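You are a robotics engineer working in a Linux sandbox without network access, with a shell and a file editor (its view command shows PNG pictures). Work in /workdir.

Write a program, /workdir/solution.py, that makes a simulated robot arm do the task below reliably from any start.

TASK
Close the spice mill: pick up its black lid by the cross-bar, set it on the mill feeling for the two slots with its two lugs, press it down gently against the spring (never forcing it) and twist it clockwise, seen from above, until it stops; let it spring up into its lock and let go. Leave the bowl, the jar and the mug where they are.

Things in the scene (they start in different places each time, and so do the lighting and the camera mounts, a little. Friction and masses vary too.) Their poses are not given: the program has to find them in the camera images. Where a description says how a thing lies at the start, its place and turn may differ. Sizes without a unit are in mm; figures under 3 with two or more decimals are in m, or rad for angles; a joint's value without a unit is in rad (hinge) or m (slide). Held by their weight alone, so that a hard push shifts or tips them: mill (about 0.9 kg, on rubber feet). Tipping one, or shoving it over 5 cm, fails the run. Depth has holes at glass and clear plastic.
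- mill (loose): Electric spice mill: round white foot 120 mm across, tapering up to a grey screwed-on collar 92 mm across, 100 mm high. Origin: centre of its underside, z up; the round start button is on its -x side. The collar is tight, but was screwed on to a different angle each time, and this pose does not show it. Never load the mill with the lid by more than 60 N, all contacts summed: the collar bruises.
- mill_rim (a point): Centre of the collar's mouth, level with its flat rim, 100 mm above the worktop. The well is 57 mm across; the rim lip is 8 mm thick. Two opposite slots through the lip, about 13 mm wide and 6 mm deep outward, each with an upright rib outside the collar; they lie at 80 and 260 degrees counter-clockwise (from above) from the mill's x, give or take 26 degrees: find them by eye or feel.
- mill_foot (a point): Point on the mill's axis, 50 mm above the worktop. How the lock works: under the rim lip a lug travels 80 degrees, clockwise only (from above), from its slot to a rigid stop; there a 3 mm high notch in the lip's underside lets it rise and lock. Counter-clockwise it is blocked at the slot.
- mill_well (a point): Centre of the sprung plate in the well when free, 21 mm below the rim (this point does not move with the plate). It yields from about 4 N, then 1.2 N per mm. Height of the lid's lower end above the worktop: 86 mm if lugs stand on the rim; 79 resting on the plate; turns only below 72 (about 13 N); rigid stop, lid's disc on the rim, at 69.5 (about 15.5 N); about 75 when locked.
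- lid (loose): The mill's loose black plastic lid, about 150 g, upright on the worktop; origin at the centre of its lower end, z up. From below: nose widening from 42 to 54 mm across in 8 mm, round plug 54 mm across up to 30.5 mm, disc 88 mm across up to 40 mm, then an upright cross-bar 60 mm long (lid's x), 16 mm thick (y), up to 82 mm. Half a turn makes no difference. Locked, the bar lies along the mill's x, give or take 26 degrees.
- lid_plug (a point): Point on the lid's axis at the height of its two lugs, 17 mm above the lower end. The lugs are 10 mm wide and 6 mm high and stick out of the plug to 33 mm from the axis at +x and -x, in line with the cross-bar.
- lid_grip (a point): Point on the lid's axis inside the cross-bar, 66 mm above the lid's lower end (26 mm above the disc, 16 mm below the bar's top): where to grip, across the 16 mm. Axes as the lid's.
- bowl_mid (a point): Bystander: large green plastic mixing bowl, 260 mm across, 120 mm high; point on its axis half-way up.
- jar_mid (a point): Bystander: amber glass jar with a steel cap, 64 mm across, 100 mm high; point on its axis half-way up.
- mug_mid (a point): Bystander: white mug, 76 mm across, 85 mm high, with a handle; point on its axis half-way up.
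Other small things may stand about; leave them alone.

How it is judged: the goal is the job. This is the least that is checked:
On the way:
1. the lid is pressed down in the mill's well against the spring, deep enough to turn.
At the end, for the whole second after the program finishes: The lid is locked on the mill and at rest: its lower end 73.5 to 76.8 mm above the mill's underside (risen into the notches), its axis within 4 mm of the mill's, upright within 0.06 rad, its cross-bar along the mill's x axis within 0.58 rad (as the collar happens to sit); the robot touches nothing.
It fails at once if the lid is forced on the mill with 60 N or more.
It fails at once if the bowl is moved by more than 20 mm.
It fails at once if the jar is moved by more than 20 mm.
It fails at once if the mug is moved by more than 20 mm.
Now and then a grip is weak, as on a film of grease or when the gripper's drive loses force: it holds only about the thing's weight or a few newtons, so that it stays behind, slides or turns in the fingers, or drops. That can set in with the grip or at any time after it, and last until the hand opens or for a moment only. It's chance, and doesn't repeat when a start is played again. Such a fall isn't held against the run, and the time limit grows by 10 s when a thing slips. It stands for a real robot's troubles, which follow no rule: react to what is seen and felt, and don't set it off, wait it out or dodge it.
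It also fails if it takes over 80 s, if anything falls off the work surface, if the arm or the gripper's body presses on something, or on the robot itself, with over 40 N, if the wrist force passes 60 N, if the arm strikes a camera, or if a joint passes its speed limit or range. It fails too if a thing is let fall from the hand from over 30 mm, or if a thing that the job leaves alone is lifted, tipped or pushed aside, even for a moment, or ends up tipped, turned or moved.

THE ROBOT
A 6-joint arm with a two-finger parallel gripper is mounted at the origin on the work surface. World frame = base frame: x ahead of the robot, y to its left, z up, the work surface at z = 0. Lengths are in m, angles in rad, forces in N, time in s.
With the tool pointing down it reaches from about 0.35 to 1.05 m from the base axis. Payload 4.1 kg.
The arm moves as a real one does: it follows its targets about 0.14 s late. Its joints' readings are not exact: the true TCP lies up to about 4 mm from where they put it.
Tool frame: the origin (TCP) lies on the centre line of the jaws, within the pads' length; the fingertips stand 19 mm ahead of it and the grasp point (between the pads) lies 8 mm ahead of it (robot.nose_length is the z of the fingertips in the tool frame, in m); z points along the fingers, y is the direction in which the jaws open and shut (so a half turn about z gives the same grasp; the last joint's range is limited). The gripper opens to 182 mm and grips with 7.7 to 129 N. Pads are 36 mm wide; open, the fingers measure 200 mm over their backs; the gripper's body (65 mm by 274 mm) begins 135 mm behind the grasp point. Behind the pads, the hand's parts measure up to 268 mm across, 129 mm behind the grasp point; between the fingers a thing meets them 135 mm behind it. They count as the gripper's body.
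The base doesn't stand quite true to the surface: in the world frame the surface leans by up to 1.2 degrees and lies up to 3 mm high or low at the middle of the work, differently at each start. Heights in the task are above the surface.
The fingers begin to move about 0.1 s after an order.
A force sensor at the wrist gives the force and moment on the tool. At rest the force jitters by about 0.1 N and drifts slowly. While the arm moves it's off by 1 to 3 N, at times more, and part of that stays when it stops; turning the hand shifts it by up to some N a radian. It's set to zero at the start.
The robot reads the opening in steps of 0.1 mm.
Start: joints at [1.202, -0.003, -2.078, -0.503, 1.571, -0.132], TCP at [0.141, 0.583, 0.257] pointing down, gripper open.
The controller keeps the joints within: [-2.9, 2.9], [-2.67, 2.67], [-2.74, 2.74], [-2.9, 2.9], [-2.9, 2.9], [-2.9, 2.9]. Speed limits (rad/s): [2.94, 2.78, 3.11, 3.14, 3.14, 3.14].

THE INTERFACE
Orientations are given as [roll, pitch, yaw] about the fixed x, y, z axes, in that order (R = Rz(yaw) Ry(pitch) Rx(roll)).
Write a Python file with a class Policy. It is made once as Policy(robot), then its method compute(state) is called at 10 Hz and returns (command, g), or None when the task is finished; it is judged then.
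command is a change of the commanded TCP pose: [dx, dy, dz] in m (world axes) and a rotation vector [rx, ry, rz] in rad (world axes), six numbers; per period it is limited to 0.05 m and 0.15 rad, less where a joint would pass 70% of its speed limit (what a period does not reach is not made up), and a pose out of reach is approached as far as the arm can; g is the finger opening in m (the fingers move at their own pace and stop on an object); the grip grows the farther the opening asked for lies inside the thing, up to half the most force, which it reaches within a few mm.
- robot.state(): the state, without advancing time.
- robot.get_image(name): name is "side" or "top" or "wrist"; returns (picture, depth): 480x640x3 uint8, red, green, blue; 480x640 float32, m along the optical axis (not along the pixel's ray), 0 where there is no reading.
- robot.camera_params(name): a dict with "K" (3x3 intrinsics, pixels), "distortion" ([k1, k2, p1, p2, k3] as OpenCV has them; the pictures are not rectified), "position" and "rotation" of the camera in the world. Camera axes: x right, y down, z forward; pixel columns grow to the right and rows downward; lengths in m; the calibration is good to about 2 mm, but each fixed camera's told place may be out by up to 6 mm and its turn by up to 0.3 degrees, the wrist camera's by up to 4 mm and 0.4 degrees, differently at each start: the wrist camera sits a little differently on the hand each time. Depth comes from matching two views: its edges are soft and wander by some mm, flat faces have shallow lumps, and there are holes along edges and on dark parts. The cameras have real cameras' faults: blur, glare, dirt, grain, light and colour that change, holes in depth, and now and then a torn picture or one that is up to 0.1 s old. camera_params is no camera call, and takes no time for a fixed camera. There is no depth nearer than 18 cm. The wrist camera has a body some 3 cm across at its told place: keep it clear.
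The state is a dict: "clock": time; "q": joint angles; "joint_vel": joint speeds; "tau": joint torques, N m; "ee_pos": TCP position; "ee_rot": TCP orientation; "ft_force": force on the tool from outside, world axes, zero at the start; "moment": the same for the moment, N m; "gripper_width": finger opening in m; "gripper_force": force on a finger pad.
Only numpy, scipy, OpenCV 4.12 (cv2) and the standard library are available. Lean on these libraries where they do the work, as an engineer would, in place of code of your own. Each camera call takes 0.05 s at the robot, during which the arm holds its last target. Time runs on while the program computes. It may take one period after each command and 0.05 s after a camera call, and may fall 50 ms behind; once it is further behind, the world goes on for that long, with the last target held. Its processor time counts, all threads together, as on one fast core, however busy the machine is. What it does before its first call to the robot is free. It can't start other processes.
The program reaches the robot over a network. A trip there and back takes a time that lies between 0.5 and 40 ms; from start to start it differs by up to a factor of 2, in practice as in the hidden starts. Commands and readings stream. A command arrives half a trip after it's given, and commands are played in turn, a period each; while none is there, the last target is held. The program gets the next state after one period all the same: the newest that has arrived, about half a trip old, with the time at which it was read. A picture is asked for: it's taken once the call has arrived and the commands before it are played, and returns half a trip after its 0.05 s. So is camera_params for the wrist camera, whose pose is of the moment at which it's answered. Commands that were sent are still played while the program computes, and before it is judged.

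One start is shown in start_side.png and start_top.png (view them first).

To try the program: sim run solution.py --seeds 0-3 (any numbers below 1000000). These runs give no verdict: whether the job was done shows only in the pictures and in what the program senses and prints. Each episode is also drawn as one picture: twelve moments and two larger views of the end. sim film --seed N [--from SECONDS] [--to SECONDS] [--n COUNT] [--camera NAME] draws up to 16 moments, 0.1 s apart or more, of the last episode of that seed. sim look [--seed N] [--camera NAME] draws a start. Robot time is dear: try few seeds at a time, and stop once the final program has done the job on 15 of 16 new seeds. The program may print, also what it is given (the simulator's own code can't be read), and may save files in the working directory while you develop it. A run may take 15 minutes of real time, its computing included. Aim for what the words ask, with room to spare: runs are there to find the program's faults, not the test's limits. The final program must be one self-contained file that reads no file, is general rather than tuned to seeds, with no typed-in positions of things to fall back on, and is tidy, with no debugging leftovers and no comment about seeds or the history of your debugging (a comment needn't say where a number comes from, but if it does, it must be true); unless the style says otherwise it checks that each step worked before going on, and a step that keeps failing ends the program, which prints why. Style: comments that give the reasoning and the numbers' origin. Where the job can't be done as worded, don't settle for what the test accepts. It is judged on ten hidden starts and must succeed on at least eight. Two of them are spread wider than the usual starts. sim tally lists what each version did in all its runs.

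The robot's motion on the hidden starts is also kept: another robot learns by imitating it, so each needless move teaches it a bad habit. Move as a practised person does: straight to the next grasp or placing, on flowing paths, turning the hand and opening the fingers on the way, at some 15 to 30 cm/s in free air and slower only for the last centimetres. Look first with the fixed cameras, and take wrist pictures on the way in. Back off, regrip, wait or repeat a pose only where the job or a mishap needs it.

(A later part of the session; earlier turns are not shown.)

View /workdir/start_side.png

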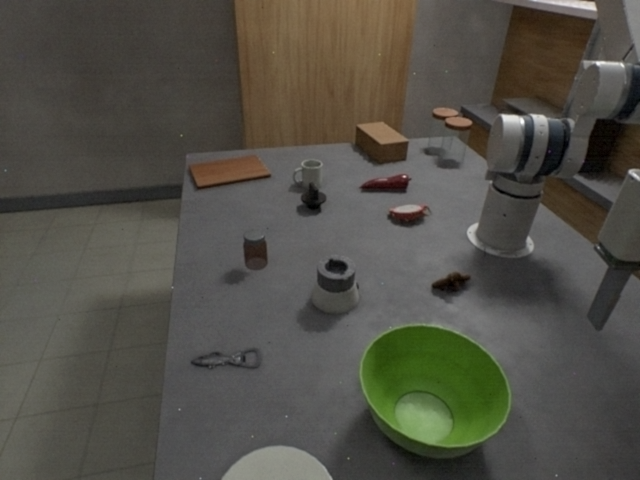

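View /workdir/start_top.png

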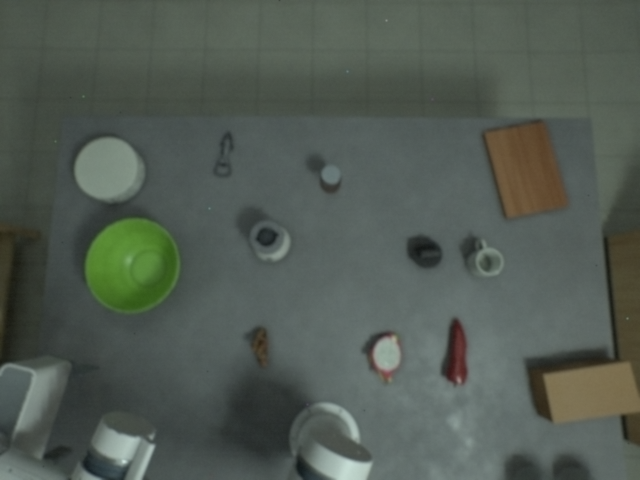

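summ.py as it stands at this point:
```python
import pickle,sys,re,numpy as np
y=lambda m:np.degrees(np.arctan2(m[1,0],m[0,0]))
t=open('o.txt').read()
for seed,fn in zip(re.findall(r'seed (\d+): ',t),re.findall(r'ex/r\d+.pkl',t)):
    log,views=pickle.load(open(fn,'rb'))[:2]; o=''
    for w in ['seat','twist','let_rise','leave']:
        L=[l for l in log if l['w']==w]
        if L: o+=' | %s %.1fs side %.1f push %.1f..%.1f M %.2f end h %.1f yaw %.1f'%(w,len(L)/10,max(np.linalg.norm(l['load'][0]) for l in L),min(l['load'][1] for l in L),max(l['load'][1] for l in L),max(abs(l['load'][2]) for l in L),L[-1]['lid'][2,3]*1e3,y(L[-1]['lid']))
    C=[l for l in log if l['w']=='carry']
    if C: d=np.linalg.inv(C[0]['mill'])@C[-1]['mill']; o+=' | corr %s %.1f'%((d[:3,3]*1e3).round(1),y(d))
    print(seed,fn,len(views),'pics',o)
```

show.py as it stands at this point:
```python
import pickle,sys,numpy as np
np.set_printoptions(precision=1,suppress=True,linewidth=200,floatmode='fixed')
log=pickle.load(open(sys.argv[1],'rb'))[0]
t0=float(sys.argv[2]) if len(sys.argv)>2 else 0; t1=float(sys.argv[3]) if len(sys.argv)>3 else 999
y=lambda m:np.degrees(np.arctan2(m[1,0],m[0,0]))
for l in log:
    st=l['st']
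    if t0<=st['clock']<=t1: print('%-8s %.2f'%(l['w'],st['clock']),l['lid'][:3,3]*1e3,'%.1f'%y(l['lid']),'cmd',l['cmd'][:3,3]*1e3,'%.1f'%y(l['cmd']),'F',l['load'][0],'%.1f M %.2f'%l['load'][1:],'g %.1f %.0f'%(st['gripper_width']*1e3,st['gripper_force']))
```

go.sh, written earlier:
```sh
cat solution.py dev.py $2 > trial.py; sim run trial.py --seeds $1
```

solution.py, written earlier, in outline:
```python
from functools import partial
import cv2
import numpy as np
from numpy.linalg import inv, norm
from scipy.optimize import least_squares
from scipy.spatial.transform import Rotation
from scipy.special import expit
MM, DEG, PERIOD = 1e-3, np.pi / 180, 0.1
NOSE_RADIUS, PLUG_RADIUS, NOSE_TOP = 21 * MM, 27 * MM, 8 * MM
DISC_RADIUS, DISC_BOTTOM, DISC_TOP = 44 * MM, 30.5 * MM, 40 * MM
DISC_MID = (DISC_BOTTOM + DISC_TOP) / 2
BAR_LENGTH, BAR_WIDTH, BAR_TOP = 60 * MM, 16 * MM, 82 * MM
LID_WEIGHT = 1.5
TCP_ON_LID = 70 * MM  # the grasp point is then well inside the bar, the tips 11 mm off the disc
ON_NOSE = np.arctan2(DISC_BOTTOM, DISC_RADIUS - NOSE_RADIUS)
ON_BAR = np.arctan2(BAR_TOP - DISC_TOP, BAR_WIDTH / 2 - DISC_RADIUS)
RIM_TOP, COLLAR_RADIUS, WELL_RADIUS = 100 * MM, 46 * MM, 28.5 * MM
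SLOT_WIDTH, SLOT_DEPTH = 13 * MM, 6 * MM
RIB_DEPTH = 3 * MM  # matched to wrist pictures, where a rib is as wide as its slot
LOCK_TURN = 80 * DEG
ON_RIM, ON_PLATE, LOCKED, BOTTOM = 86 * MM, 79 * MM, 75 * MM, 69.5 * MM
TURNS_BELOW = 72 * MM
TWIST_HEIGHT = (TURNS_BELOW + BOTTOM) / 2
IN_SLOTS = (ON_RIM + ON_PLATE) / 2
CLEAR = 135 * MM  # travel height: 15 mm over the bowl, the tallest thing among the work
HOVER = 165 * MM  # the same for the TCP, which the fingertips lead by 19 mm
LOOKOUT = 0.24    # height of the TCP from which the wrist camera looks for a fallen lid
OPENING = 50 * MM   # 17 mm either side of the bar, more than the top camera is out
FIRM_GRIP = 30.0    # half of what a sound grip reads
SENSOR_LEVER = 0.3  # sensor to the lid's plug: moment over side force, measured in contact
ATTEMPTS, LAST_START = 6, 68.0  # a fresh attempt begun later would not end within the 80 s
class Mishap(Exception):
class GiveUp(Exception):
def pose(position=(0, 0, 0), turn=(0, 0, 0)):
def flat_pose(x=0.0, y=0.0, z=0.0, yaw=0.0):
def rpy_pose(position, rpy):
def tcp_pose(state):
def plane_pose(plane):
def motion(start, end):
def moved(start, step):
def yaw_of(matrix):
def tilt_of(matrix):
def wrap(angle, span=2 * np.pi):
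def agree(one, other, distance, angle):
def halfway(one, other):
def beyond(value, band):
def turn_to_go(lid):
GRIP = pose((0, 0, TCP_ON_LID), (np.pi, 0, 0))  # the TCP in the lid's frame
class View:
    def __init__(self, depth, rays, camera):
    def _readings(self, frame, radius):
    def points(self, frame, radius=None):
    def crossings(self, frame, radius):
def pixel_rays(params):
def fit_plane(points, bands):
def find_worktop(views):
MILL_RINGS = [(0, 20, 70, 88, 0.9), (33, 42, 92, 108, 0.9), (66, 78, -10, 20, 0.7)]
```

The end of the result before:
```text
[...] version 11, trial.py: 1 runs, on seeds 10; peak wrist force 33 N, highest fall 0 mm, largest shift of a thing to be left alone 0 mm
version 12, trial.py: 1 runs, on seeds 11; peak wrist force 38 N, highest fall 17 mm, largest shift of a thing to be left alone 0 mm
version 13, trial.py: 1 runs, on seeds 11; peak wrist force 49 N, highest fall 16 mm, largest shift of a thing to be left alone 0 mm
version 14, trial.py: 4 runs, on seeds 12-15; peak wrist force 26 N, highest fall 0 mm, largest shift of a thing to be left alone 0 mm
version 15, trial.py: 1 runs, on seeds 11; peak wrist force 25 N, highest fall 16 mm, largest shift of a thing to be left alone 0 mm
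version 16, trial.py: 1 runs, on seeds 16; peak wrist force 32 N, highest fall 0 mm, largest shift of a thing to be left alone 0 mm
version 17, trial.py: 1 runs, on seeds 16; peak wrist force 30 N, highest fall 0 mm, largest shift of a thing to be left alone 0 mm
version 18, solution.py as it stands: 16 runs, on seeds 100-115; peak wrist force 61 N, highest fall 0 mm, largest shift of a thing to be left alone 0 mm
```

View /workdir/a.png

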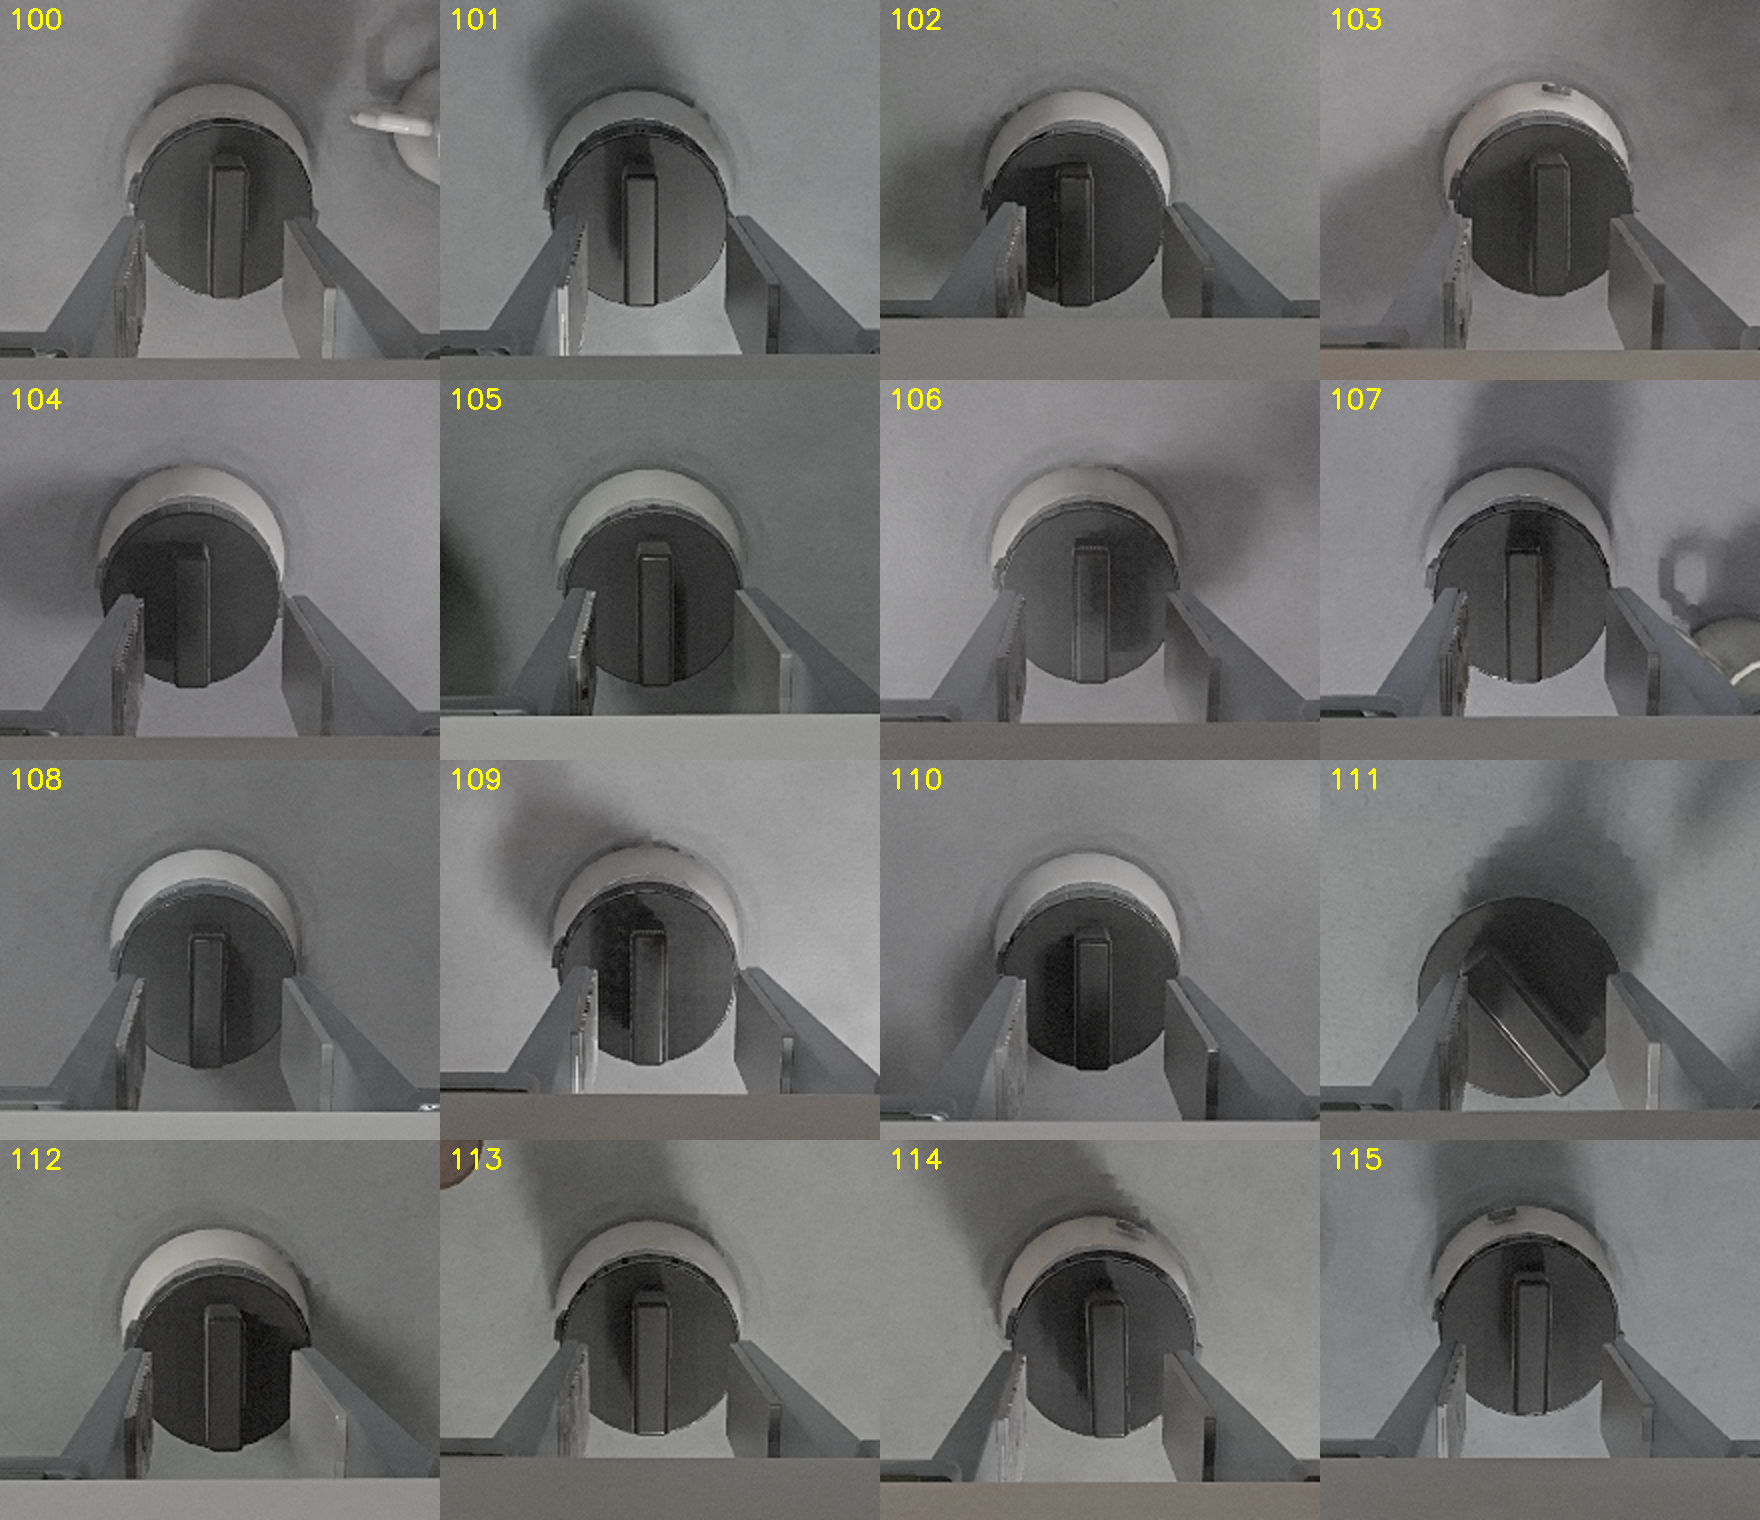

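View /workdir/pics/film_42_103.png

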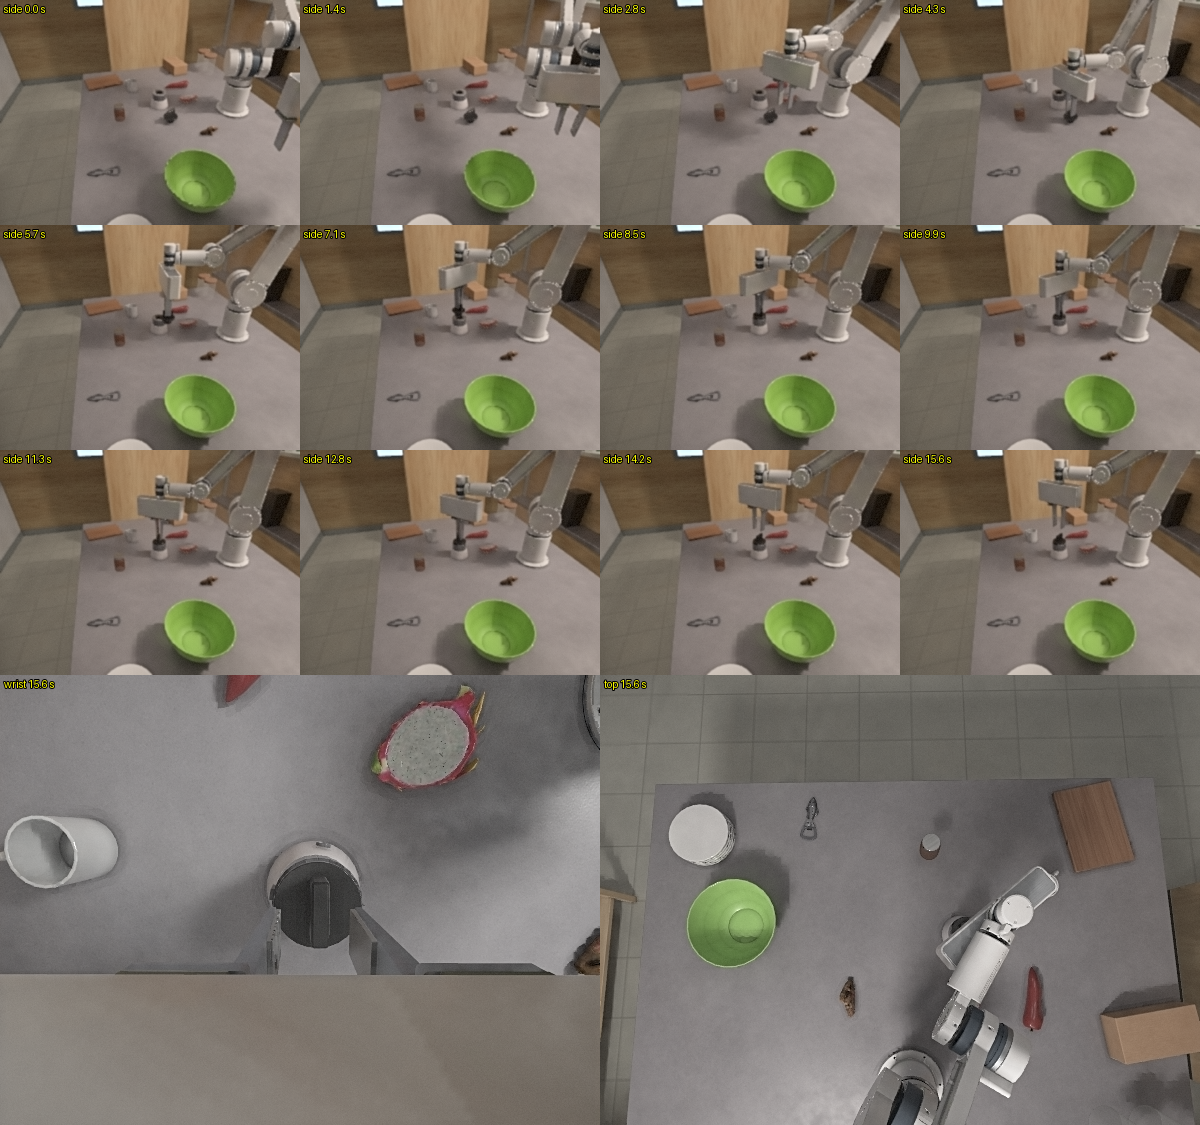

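```bash
cd /workdir; sim film --seed 111 --from 4.0 --to 6.6 --n 16 --camera wrist; bash go.sh 109-109 | tee o.txt; python3 summ.py;  python3 show.py $(grep -o 'ex/r.*pkl' o.txt) 8 25 | cut -c1-112
```

```text
picture: /workdir/pics/part_1_111.png
seed 109: ran (18.47 s, 0.13 s of it while the program computed)
  peaks (forces smoothed over 0.04 s; joint_speed as a share of its limit): {'wrist_N': 23.47, 'joint_speed': 0.33}
  printed:
    felt True hold [-4.7  0.  59.4] tilt 0.0
    Locked: the lid is seen 75.9 mm up, turned by 79 degrees; its rise was felt.
    ex/r15956.pkl
seed 109 drawn, picture: /workdir/pics/film_51_109.png
1 run
109 ex/r15956.pkl 11 pics  | seat 4.8s side 5.0 push -0.4..13.7 M 0.11 end h 71.8 yaw 0.2 | twist 2.3s side 11.8 push 13.7..20.9 M 0.25 end h 70.9 yaw -78.2 | let_rise 1.2s side 3.5 push 10.1..13.9 M 0.20 end h 74.0 yaw -78.3 | leave 0.9s side 1.5 push 0.3..9.3 M 0.03 end h 135.8 yaw -78.3 | corr [0. 0. 0.] -0.0
seat     8.07 [  0.2  -0.6 100.2] -0.0 cmd [ 0.0 -0.0 92.0] 0.0 F [0.0 0.0] -0.0 M 0.02 g 15.9 54
seat     8.17 [ 0.2 -0.6 97.1] -0.0 cmd [-0.1 -0.1 89.6] 0.0 F [ 0.7 -2.0] 2.6 M -0.01 g 15.9 54
seat     8.27 [ 0.2 -1.0 94.4] -0.0 cmd [-0.3 -0.2 89.5] 0.0 F [ 1.7 -2.8] 3.9 M -0.02 g 15.9 54
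seat     8.37 [ 0.2 -1.2 92.1] -0.0 cmd [-0.3 -0.6 89.4] 0.0 F [ 4.1 -2.8] 5.0 M -0.02 g 15.9 54
seat     8.47 [ 0.3 -0.3 90.3] 0.0 cmd [-0.3 -0.9 88.4] 0.0 F [ 3.5 -1.8] 1.0 M 0.01 g 15.9 54
seat     8.57 [ 0.4 -0.1 89.7] 0.0 cmd [-0.3 -1.2 87.4] 0.0 F [ 3.6 -2.0] 0.8 M 0.01 g 15.9 54
seat     8.67 [ 0.3 -0.5 89.1] 0.0 cmd [-0.3 -1.4 86.4] 0.0 F [ 2.0 -1.2] 0.1 M 0.01 g 15.9 54
seat     8.77 [ 0.3 -0.6 88.0] 0.0 cmd [-0.3 -1.4 85.4] 0.0 F [ 0.7 -0.6] -0.2 M 0.01 g 15.9 54
seat     8.87 [ 0.3 -0.9 87.0] 0.0 cmd [-0.3 -1.4 84.4] 0.0 F [ 0.0 -0.0] -0.4 M 0.00 g 15.9 54
seat     8.97 [ 0.3 -1.4 86.3] 0.0 cmd [-0.3 -1.4 83.4] 0.0 F [ 0.2 -0.0] 0.3 M -0.01 g 15.9 54
seat     9.07 [ 0.4 -0.9 84.9] 0.0 cmd [-0.3 -1.4 82.2] 0.0 F [-0.0 -0.1] -0.1 M 0.01 g 15.9 54
seat     9.17 [ 0.4 -1.1 84.1] 0.0 cmd [-0.3 -1.4 80.8] 0.0 F [-0.5  0.6] 2.1 M -0.02 g 15.9 54
seat     9.27 [ 0.4 -1.5 83.4] 0.0 cmd [-0.3 -1.4 79.4] 0.0 F [-0.4  0.8] 3.2 M -0.03 g 15.9 54
seat     9.37 [ 0.4 -1.7 82.2] 0.0 cmd [-0.3 -1.5 78.0] 0.0 F [ 2.3 -0.8] 0.3 M 0.05 g 15.9 54
seat     9.47 [ 0.4 -1.8 80.8] 0.0 cmd [-0.2 -1.7 76.6] 0.0 F [ 2.8 -1.2] 0.7 M 0.07 g 15.9 54
seat     9.57 [ 0.4 -2.0 79.5] 0.0 cmd [-0.2 -1.7 75.2] 0.2 F [ 0.8 -0.3] 5.0 M 0.11 g 15.9 54
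seat     9.67 [ 0.4 -2.2 78.2] 0.1 cmd [-0.2 -1.7 73.8] 0.2 F [-0.3 -0.5] 6.6 M 0.08 g 15.9 54
seat     9.77 [ 0.4 -2.2 76.8] 0.1 cmd [-0.2 -1.7 72.4] 0.2 F [ 0.0 -0.7] 7.1 M 0.07 g 15.9 54
seat     9.87 [ 0.4 -2.1 75.3] 0.2 cmd [-0.3 -1.8 71.5] 0.2 F [ 0.6 -0.9] 6.4 M 0.04 g 15.9 54
seat     9.97 [ 0.4 -2.1 73.9] 0.2 cmd [-0.3 -1.8 70.9] 0.2 F [ 1.2 -1.2] 6.1 M 0.01 g 15.9 54
seat     10.07 [ 0.5 -2.0 72.7] 0.3 cmd [-0.3 -1.9 70.5] 0.2 F [ 1.7 -1.3] 6.6 M 0.01 g 15.9 54
seat     10.17 [ 0.5 -2.0 72.0] 0.3 cmd [-0.3 -2.0 70.1] 0.2 F [ 1.6 -0.8] 6.6 M 0.02 g 15.9 54
seat     10.27 [ 0.5 -2.0 71.4] 0.3 cmd [-0.2 -2.1 69.7] 0.2 F [ 1.3 -0.4] 6.6 M 0.02 g 15.9 54
seat     10.37 [ 0.5 -2.1 71.0] 0.3 cmd [-0.2 -2.1 69.3] 0.2 F [ 1.0 -0.3] 6.3 M -0.00 g 15.9 54
seat     10.47 [ 0.5 -2.1 70.5] 0.3 cmd [-0.2 -2.1 68.9] 0.2 F [ 0.8 -0.1] 6.5 M -0.01 g 15.9 54
seat     10.57 [ 0.5 -2.1 70.1] 0.3 cmd [-0.2 -2.1 68.5] 0.2 F [ 0.7 -0.2] 6.6 M -0.02 g 15.9 54
seat     10.67 [ 0.5 -2.1 69.7] 0.3 cmd [-0.2 -2.1 68.1] 0.2 F [ 0.6 -0.1] 6.6 M 0.00 g 15.9 54
seat     10.77 [ 0.5 -2.1 69.3] 0.3 cmd [-0.2 -2.1 67.7] 0.2 F [ 0.7 -0.2] 6.6 M 0.01 g 15.9 54
seat     10.87 [ 0.5 -2.1 68.9] 0.3 cmd [-0.2 -2.1 67.3] 0.2 F [ 0.6 -0.0] 6.5 M 0.02 g 15.9 54
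seat     10.97 [ 0.5 -2.1 68.5] 0.3 cmd [-0.2 -2.1 66.9] 0.2 F [ 0.7 -0.1] 6.6 M 0.02 g 15.9 54
seat     11.07 [ 0.6 -2.1 68.1] 0.3 cmd [-0.2 -2.1 66.5] 0.2 F [ 0.6 -0.1] 6.9 M -0.00 g 15.9 54
seat     11.17 [ 0.6 -2.1 67.7] 0.3 cmd [-0.2 -2.1 66.1] 0.2 F [ 0.7 -0.2] 6.7 M 0.01 g 15.9 54
seat     11.27 [ 0.6 -2.1 67.3] 0.3 cmd [-0.2 -2.1 65.7] 0.2 F [ 0.7 -0.2] 6.9 M 0.01 g 15.9 54
seat     11.37 [ 0.6 -2.1 66.9] 0.3 cmd [-0.2 -2.1 65.3] 0.2 F [ 0.7 -0.1] 6.8 M 0.01 g 15.9 54
seat     11.47 [ 0.6 -2.1 66.5] 0.3 cmd [-0.2 -2.1 64.9] 0.2 F [ 0.5 -0.1] 7.5 M -0.00 g 15.7 64
seat     11.57 [ 0.6 -2.1 66.1] 0.3 cmd [-0.2 -2.1 64.5] 0.2 F [0.2 0.0] 7.8 M 0.01 g 15.7 64
seat     11.67 [ 0.6 -2.1 65.8] 0.3 cmd [-0.2 -2.1 64.1] 0.2 F [-0.1  0.1] 7.9 M 0.00 g 15.7 64
seat     11.77 [-5.7 -2.1 76.1] 0.3 cmd [-6.4 -2.1 74.4] 0.2 F [-0.5  0.1] 8.4 M 0.00 g 15.7 64
seat     11.93 [-5.7 -2.2 75.6] 0.3 cmd [-6.5 -2.1 73.4] 0.2 F [-0.8  0.2] 9.1 M -0.00 g 15.7 64
seat     12.03 [-5.7 -2.2 75.3] 0.3 cmd [-6.5 -2.1 72.4] 0.2 F [-1.5  0.5] 9.4 M -0.01 g 15.7 64
seat     12.12 [-5.6 -2.2 74.6] 0.3 cmd [-6.5 -1.9 71.6] 0.2 F [-1.9  0.5] 10.3 M -0.01 g 15.7 64
seat     12.22 [-5.6 -2.2 73.7] 0.3 cmd [-6.6 -1.8 71.0] 0.2 F [-2.1  0.5] 11.1 M 0.01 g 15.7 64
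seat     12.32 [-5.6 -2.2 73.0] 0.3 cmd [-6.6 -1.7 70.6] 0.2 F [-2.3  0.4] 12.3 M -0.02 g 15.7 64
seat     12.43 [-5.6 -2.2 72.4] 0.3 cmd [-6.7 -1.5 70.2] 0.2 F [-2.2  0.3] 12.8 M -0.02 g 15.7 64
seat     12.53 [-5.6 -2.2 72.1] 0.3 cmd [-6.8 -1.4 69.8] 0.2 F [-2.2  0.1] 13.3 M -0.04 g 15.7 64
seat     12.62 [-5.7 -2.2 71.8] 0.2 cmd [-6.6 -1.3 69.4] 0.2 F [-0.9  2.8] 13.7 M -0.01 g 15.7 64
twist    12.72 [-5.7 -2.2 71.5] 0.0 cmd [-6.3 -1.2 69.3] -1.4 F [-0.3  3.6] 13.9 M 0.02 g 15.7 64
twist    12.82 [-5.7 -2.2 71.2] -0.0 cmd [-6.1 -1.0 69.3] -3.0 F [-0.1  3.6] 14.1 M 0.03 g 15.7 64
twist    12.93 [-5.8 -2.3 71.1] -0.9 cmd [-6.0 -1.0 69.3] -4.6 F [-0.1  1.0] 14.4 M 0.04 g 15.7 64
twist    13.03 [-5.8 -2.3 71.2] -2.3 cmd [-6.0 -1.0 69.2] -6.2 F [0.8 0.6] 13.7 M 0.09 g 15.7 64
twist    13.12 [-5.8 -2.3 71.1] -3.8 cmd [-6.0 -1.1 69.2] -7.8 F [1.2 0.5] 14.1 M 0.06 g 15.7 64
twist    13.22 [-5.8 -2.2 71.0] -5.4 cmd [-6.0 -1.2 69.3] -10.5 F [1.4 0.2] 14.4 M 0.05 g 15.7 64
twist    13.32 [-5.8 -2.0 70.8] -7.2 cmd [-5.9 -1.2 69.3] -14.5 F [ 1.3 -0.2] 14.5 M 0.06 g 15.7 64
twist    13.43 [-5.8 -1.7 70.6] -9.8 cmd [-5.9 -1.3 69.5] -19.9 F [ 1.7 -0.4] 14.5 M 0.06 g 15.7 65
twist    13.53 [-5.7 -1.3 70.4] -13.4 cmd [-5.7 -1.7 69.7] -25.9 F [ 5.1 -0.3] 15.3 M 0.12 g 15.7 65
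twist    13.62 [-5.5 -1.2 70.3] -18.3 cmd [-5.4 -2.4 69.9] -31.9 F [ 8.2 -0.2] 15.7 M 0.13 g 15.7 65
twist    13.72 [-5.4 -1.1 70.2] -23.9 cmd [-5.3 -3.2 70.6] -37.9 F [11.6 -2.4] 20.9 M 0.25 g 15.7 65
twist    13.82 [-5.3 -1.2 70.2] -29.8 cmd [-5.3 -4.1 71.0] -43.9 F [ 9.3 -3.9] 18.8 M 0.18 g 15.7 65
twist    13.93 [-5.1 -1.6 70.2] -35.8 cmd [-5.2 -4.2 71.6] -49.9 F [1.8 0.1] 20.7 M 0.10 g 15.7 65
twist    14.03 [-4.9 -2.2 70.3] -41.8 cmd [-5.2 -4.2 71.8] -55.9 F [ 0.4 -0.0] 16.4 M 0.05 g 15.7 65
twist    14.12 [-4.6 -2.2 70.4] -47.8 cmd [-5.2 -4.2 72.0] -61.9 F [ 0.9 -0.5] 16.1 M 0.04 g 15.7 65
twist    14.22 [-4.3 -2.4 70.7] -53.8 cmd [-5.5 -4.4 72.1] -67.6 F [ 1.4 -4.3] 14.1 M 0.09 g 15.7 65
twist    14.32 [-4.3 -2.6 71.1] -59.7 cmd [-6.0 -4.6 72.1] -71.7 F [ 0.5 -5.7] 13.8 M 0.08 g 15.7 65
twist    14.43 [-4.7 -2.6 71.1] -65.3 cmd [-6.1 -4.8 72.1] -74.5 F [ 1.5 -2.7] 14.1 M 0.05 g 15.7 65
twist    14.53 [-4.9 -2.6 71.0] -69.7 cmd [-6.1 -4.8 72.1] -76.5 F [ 1.5 -1.1] 14.4 M 0.02 g 15.7 65
twist    14.62 [-5.0 -2.6 70.9] -73.0 cmd [-6.1 -4.9 72.2] -78.0 F [ 1.4 -0.7] 14.4 M 0.01 g 15.7 65
twist    14.72 [-5.1 -2.7 70.9] -75.4 cmd [-6.1 -5.0 72.2] -79.0 F [ 1.2 -1.0] 13.9 M 0.02 g 15.7 65
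twist    14.82 [-5.1 -2.8 70.9] -77.1 cmd [-6.1 -5.0 72.3] -79.7 F [ 1.0 -1.0] 14.3 M 0.02 g 15.7 65
twist    14.93 [-5.1 -2.8 70.9] -78.2 cmd [-6.3 -5.1 72.3] -78.2 F [ 0.2 -2.4] 14.2 M 0.17 g 15.7 65
let_rise 15.03 [-5.3 -2.8 70.9] -78.8 cmd [-6.5 -5.1 73.2] -78.2 F [-0.1 -2.6] 13.9 M 0.20 g 15.7 65
let_rise 15.12 [-5.3 -2.8 70.9] -78.6 cmd [-6.6 -5.2 74.1] -78.2 F [ 0.5 -2.0] 13.9 M 0.09 g 15.7 65
let_rise 15.22 [-5.4 -2.7 70.9] -78.4 cmd [-6.6 -5.4 75.0] -78.2 F [ 1.3 -2.0] 13.7 M -0.00 g 15.7 65
let_rise 15.32 [-5.4 -2.7 71.0] -78.3 cmd [-6.6 -5.6 75.9] -78.2 F [ 2.4 -1.8] 13.8 M -0.00 g 15.7 65
let_rise 15.43 [-5.5 -2.6 71.1] -78.3 cmd [-6.5 -5.9 76.8] -78.2 F [ 2.8 -1.9] 13.7 M -0.02 g 15.7 65
let_rise 15.53 [-5.5 -2.6 71.2] -78.3 cmd [-6.5 -6.3 77.7] -78.2 F [ 2.9 -1.9] 13.6 M 0.02 g 15.7 65
let_rise 15.62 [-5.5 -2.6 71.3] -78.3 cmd [-6.4 -6.6 78.6] -78.2 F [ 2.7 -1.9] 13.7 M 0.02 g 15.7 65
let_rise 15.72 [-5.5 -2.6 71.5] -78.3 cmd [-6.4 -6.9 79.5] -78.2 F [ 2.6 -1.8] 13.5 M -0.00 g 15.7 65
let_rise 15.82 [-5.5 -2.6 71.9] -78.3 cmd [-6.3 -7.1 80.4] -78.2 F [ 1.8 -1.3] 12.9 M -0.01 g 15.7 65
let_rise 15.93 [-5.5 -2.7 72.7] -78.3 cmd [-6.3 -7.2 81.2] -78.2 F [ 1.3 -1.0] 11.9 M -0.01 g 15.7 65
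let_rise 16.02 [-5.5 -2.7 73.4] -78.3 cmd [-6.2 -7.3 81.9] -78.2 F [ 1.1 -0.8] 11.2 M 0.00 g 15.7 65
let_rise 16.12 [-5.5 -2.7 74.0] -78.3 cmd [-6.1 -7.4 82.5] -78.2 F [ 1.2 -0.8] 10.1 M -0.01 g 15.7 65
leave    16.23 [-5.5 -2.7 74.6] -78.3 cmd [-6.1 -7.4 82.5] -78.2 F [ 1.3 -0.8] 9.3 M 0.00 g 15.7 65
leave    16.32 [-5.5 -2.7 75.1] -78.3 cmd [-6.1 -7.4 82.5] -78.2 F [ 1.1 -0.6] 8.7 M -0.01 g 15.7 65
leave    16.43 [-5.4 -1.3 74.3] -78.3 cmd [-6.1 -7.4 86.3] -78.2 F [0.0 0.0] 0.9 M -0.00 g 31.3 0
leave    16.57 [-5.6 -3.5 77.8] -78.3 cmd [-6.1 -7.4 96.3] -78.2 F [0.1 0.0] 1.2 M -0.02 g 49.1 0
leave    16.68 [-5.8 -5.1 83.3] -78.3 cmd [ -6.1  -7.4 110.0] -78.2 F [0.0 0.0] 1.0 M -0.01 g 49.8 0
leave    16.77 [-6.0 -5.8 92.5] -78.3 cmd [ -6.1  -7.4 124.9] -78.2 F [0.0 0.1] 1.2 M -0.03 g 50.0 0
leave    16.88 [ -6.3  -6.8 106.2] -78.3 cmd [ -6.1  -7.4 138.6] -78.2 F [-0.0  0.1] 1.2 M -0.02 g 50.0 0
leave    16.98 [ -6.5  -7.6 121.4] -78.3 cmd [ -6.1  -7.4 148.6] -78.2 F [-0.0  0.0] 0.3 M -0.02 g 50.0 0
leave    17.07 [ -6.8  -8.2 135.8] -78.3 cmd [ -6.1  -7.4 152.5] -78.2 F [-0.0  0.1] 1.3 M -0.02 g 50.0 0
end      17.18 [ -7.0  -8.7 147.2] -78.3 cmd [ -6.1  -7.4 152.5] -78.2 F [-0.0  0.0] 2.3 M -0.04 g 50.0 0
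```

View /workdir/pics/part_1_111.png

```bash
cd /workdir; python3 show.py ex/r15956.pkl 6.5 8.1 | cut -c1-112; cat > t9.py <<'E'
from solution import *
import pickle,sys
exec(open('t5.py').read().split("for fn in")[0])
np.set_printoptions(precision=1,suppress=True,linewidth=200)
log,views,W,M,PP=pickle.load(open(sys.argv[1],'rb'))
for t,n,(pic,depth),cam,mill,lid,hold in views:
    if n!='wrist': print(t,n); continue
    v=View(depth,pixel_rays(PP['wrist']),cam); tcp=cam@inv(M)
    l=measure_lid(v,tcp@hold,True,True); m=measure_mill(v,mill,.25); l2=measure_lid(v,lid)
    f=lambda a,b: None if b is None else np.r_[(inv(a)@b)[:3,3]*1e3,yaw_of(inv(a)@b)/DEG,tilt_of(inv(a)@b)/DEG]
    print(round(t,2),'hold',f(tcp@hold,l),'mill',f(mill,m),'lid',f(lid,l2))
    if 6<t<9: rows.append(np.hstack(draw(v,pic,(tcp@hold if l is None else l)@flat_pose(z=.04),disc_outline,PP['wrist'])+draw(v,pic,mill@flat_pose(z=.1),rim_outline,PP['wrist'])))
cv2.imwrite('a.png',np.vstack(rows))
E
python3 t9.py ex/r15956.pkl
```

View /workdir/a.png

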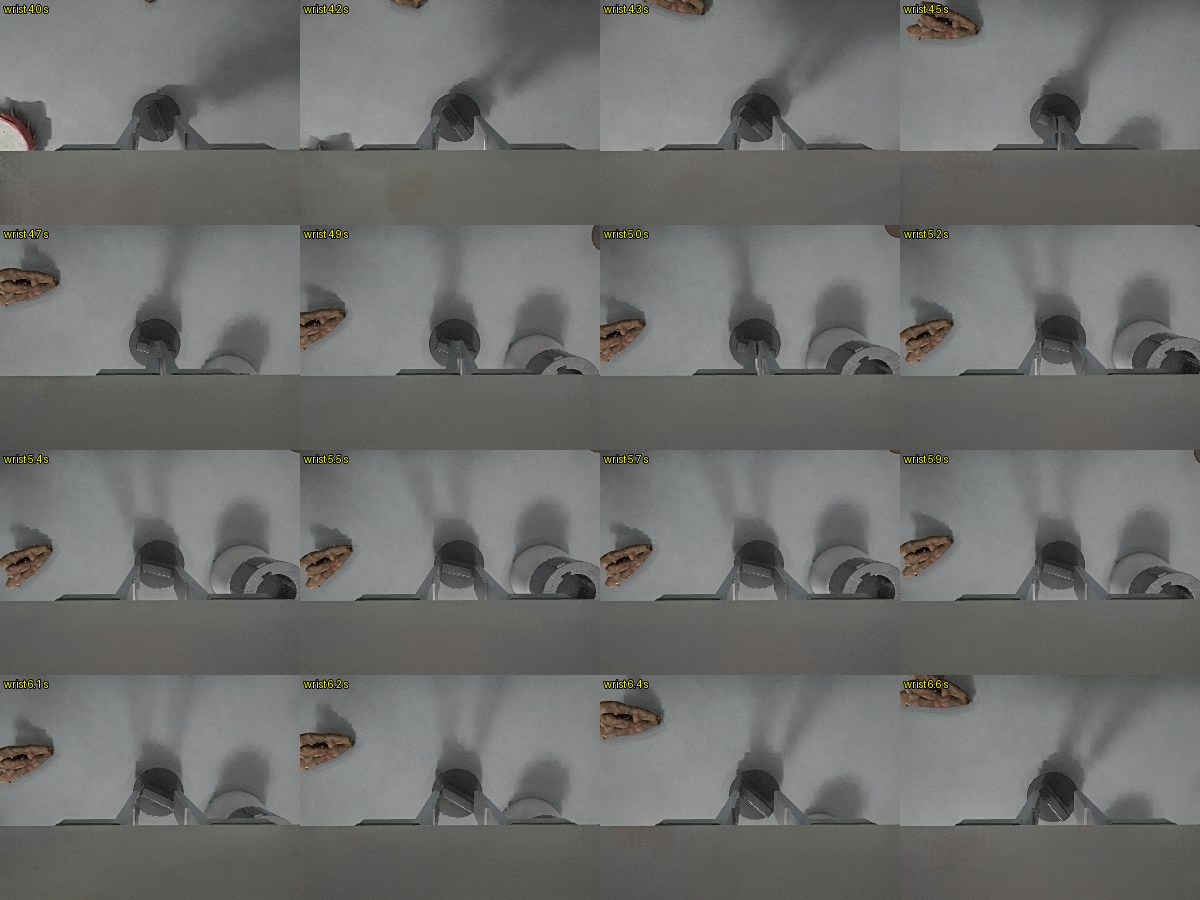

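```text
carry    6.56 [ 19.2  15.3 133.7] 0.6 cmd [  1.8   1.4 131.9] 0.1 F [-0.1 -0.1] 1.6 M 0.00 g 15.9 54
carry    6.66 [ 10.0   7.8 133.6] 0.3 cmd [ -0.0  -0.0 129.0] 0.0 F [-0.0  0.1] 1.7 M 0.01 g 15.9 54
carry    6.76 [  3.8   3.1 132.6] 0.1 cmd [ -0.0  -0.0 124.7] 0.0 F [0.0 0.0] 1.9 M -0.01 g 15.9 54
carry    6.86 [  1.1   2.7 129.2] -0.0 cmd [ -0.0  -0.0 119.7] 0.0 F [-0.2  0.2] 1.4 M -0.02 g 15.9 54
carry    6.96 [  1.2   0.6 127.5] -0.0 cmd [  0.7  -0.0 115.0] 0.0 F [-0.2  0.4] 1.4 M -0.02 g 15.9 54
carry    7.11 [  1.0  -3.9 125.1] 0.0 cmd [  0.6  -0.0 109.9] 0.0 F [0.1 0.3] 2.1 M -0.01 g 15.9 54
carry    7.26 [  1.2  -1.9 117.9] 0.0 cmd [  0.6  -0.0 105.7] 0.0 F [-0.3  0.5] 1.6 M -0.01 g 15.9 54
carry    7.42 [  1.5  -0.3 111.2] 0.0 cmd [  0.7  -0.0 102.8] 0.0 F [-0.3  0.4] 1.2 M -0.03 g 15.9 54
carry    7.57 [  1.6  -0.1 106.9] 0.0 cmd [  0.6  -0.0 101.6] 0.0 F [-0.1  0.4] 1.0 M -0.01 g 15.9 54
carry    7.67 [  1.6  -0.1 104.6] 0.0 cmd [  0.3  -0.0 101.4] 0.0 F [-0.2  0.4] 1.5 M -0.02 g 15.9 54
carry    7.77 [  1.6   0.1 102.7] 0.0 cmd [  0.1  -0.0 101.1] 0.0 F [-0.1  0.5] 1.3 M 0.01 g 15.9 54
seat     7.87 [  0.7   0.1 102.1] -0.0 cmd [ 0.0 -0.0 98.0] 0.0 F [-0.0 -0.1] -0.3 M 0.00 g 15.9 54
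seat     7.97 [  0.2  -0.3 101.9] -0.0 cmd [ 0.0 -0.0 95.0] 0.0 F [ 0.0 -0.0] 0.0 M 0.01 g 15.9 54
seat     8.07 [  0.2  -0.6 100.2] -0.0 cmd [ 0.0 -0.0 92.0] 0.0 F [0.0 0.0] -0.0 M 0.02 g 15.9 54
0.0 top
0.0 side
0.0 top
2.75 hold None mill None lid [10.3 -3.2 -0.4  0.1  0. ]
2.9 hold None mill None lid [10.5 -3.  -1.1  0.1  0. ]
6.96 hold [ 0.4  0.8  0.6 -0.   0.5] mill None lid None
7.11 hold [-0.3  0.7  0.  -0.   0.5] mill None lid None
7.26 hold [-0.4  0.8  0.  -0.   0.6] mill None lid None
7.42 hold [-0.3  0.7  0.  -0.   0.6] mill None lid None
11.77 hold [-7.   0.6 10.8 -0.   1.1] mill [-5.  -1.5  0.3  2.3  0. ] lid None
16.43 hold [ 0.1 -0.5  2.2 -0.   1.7] mill [-5.4 -3.3  0.6  1.   0. ] lid None
```

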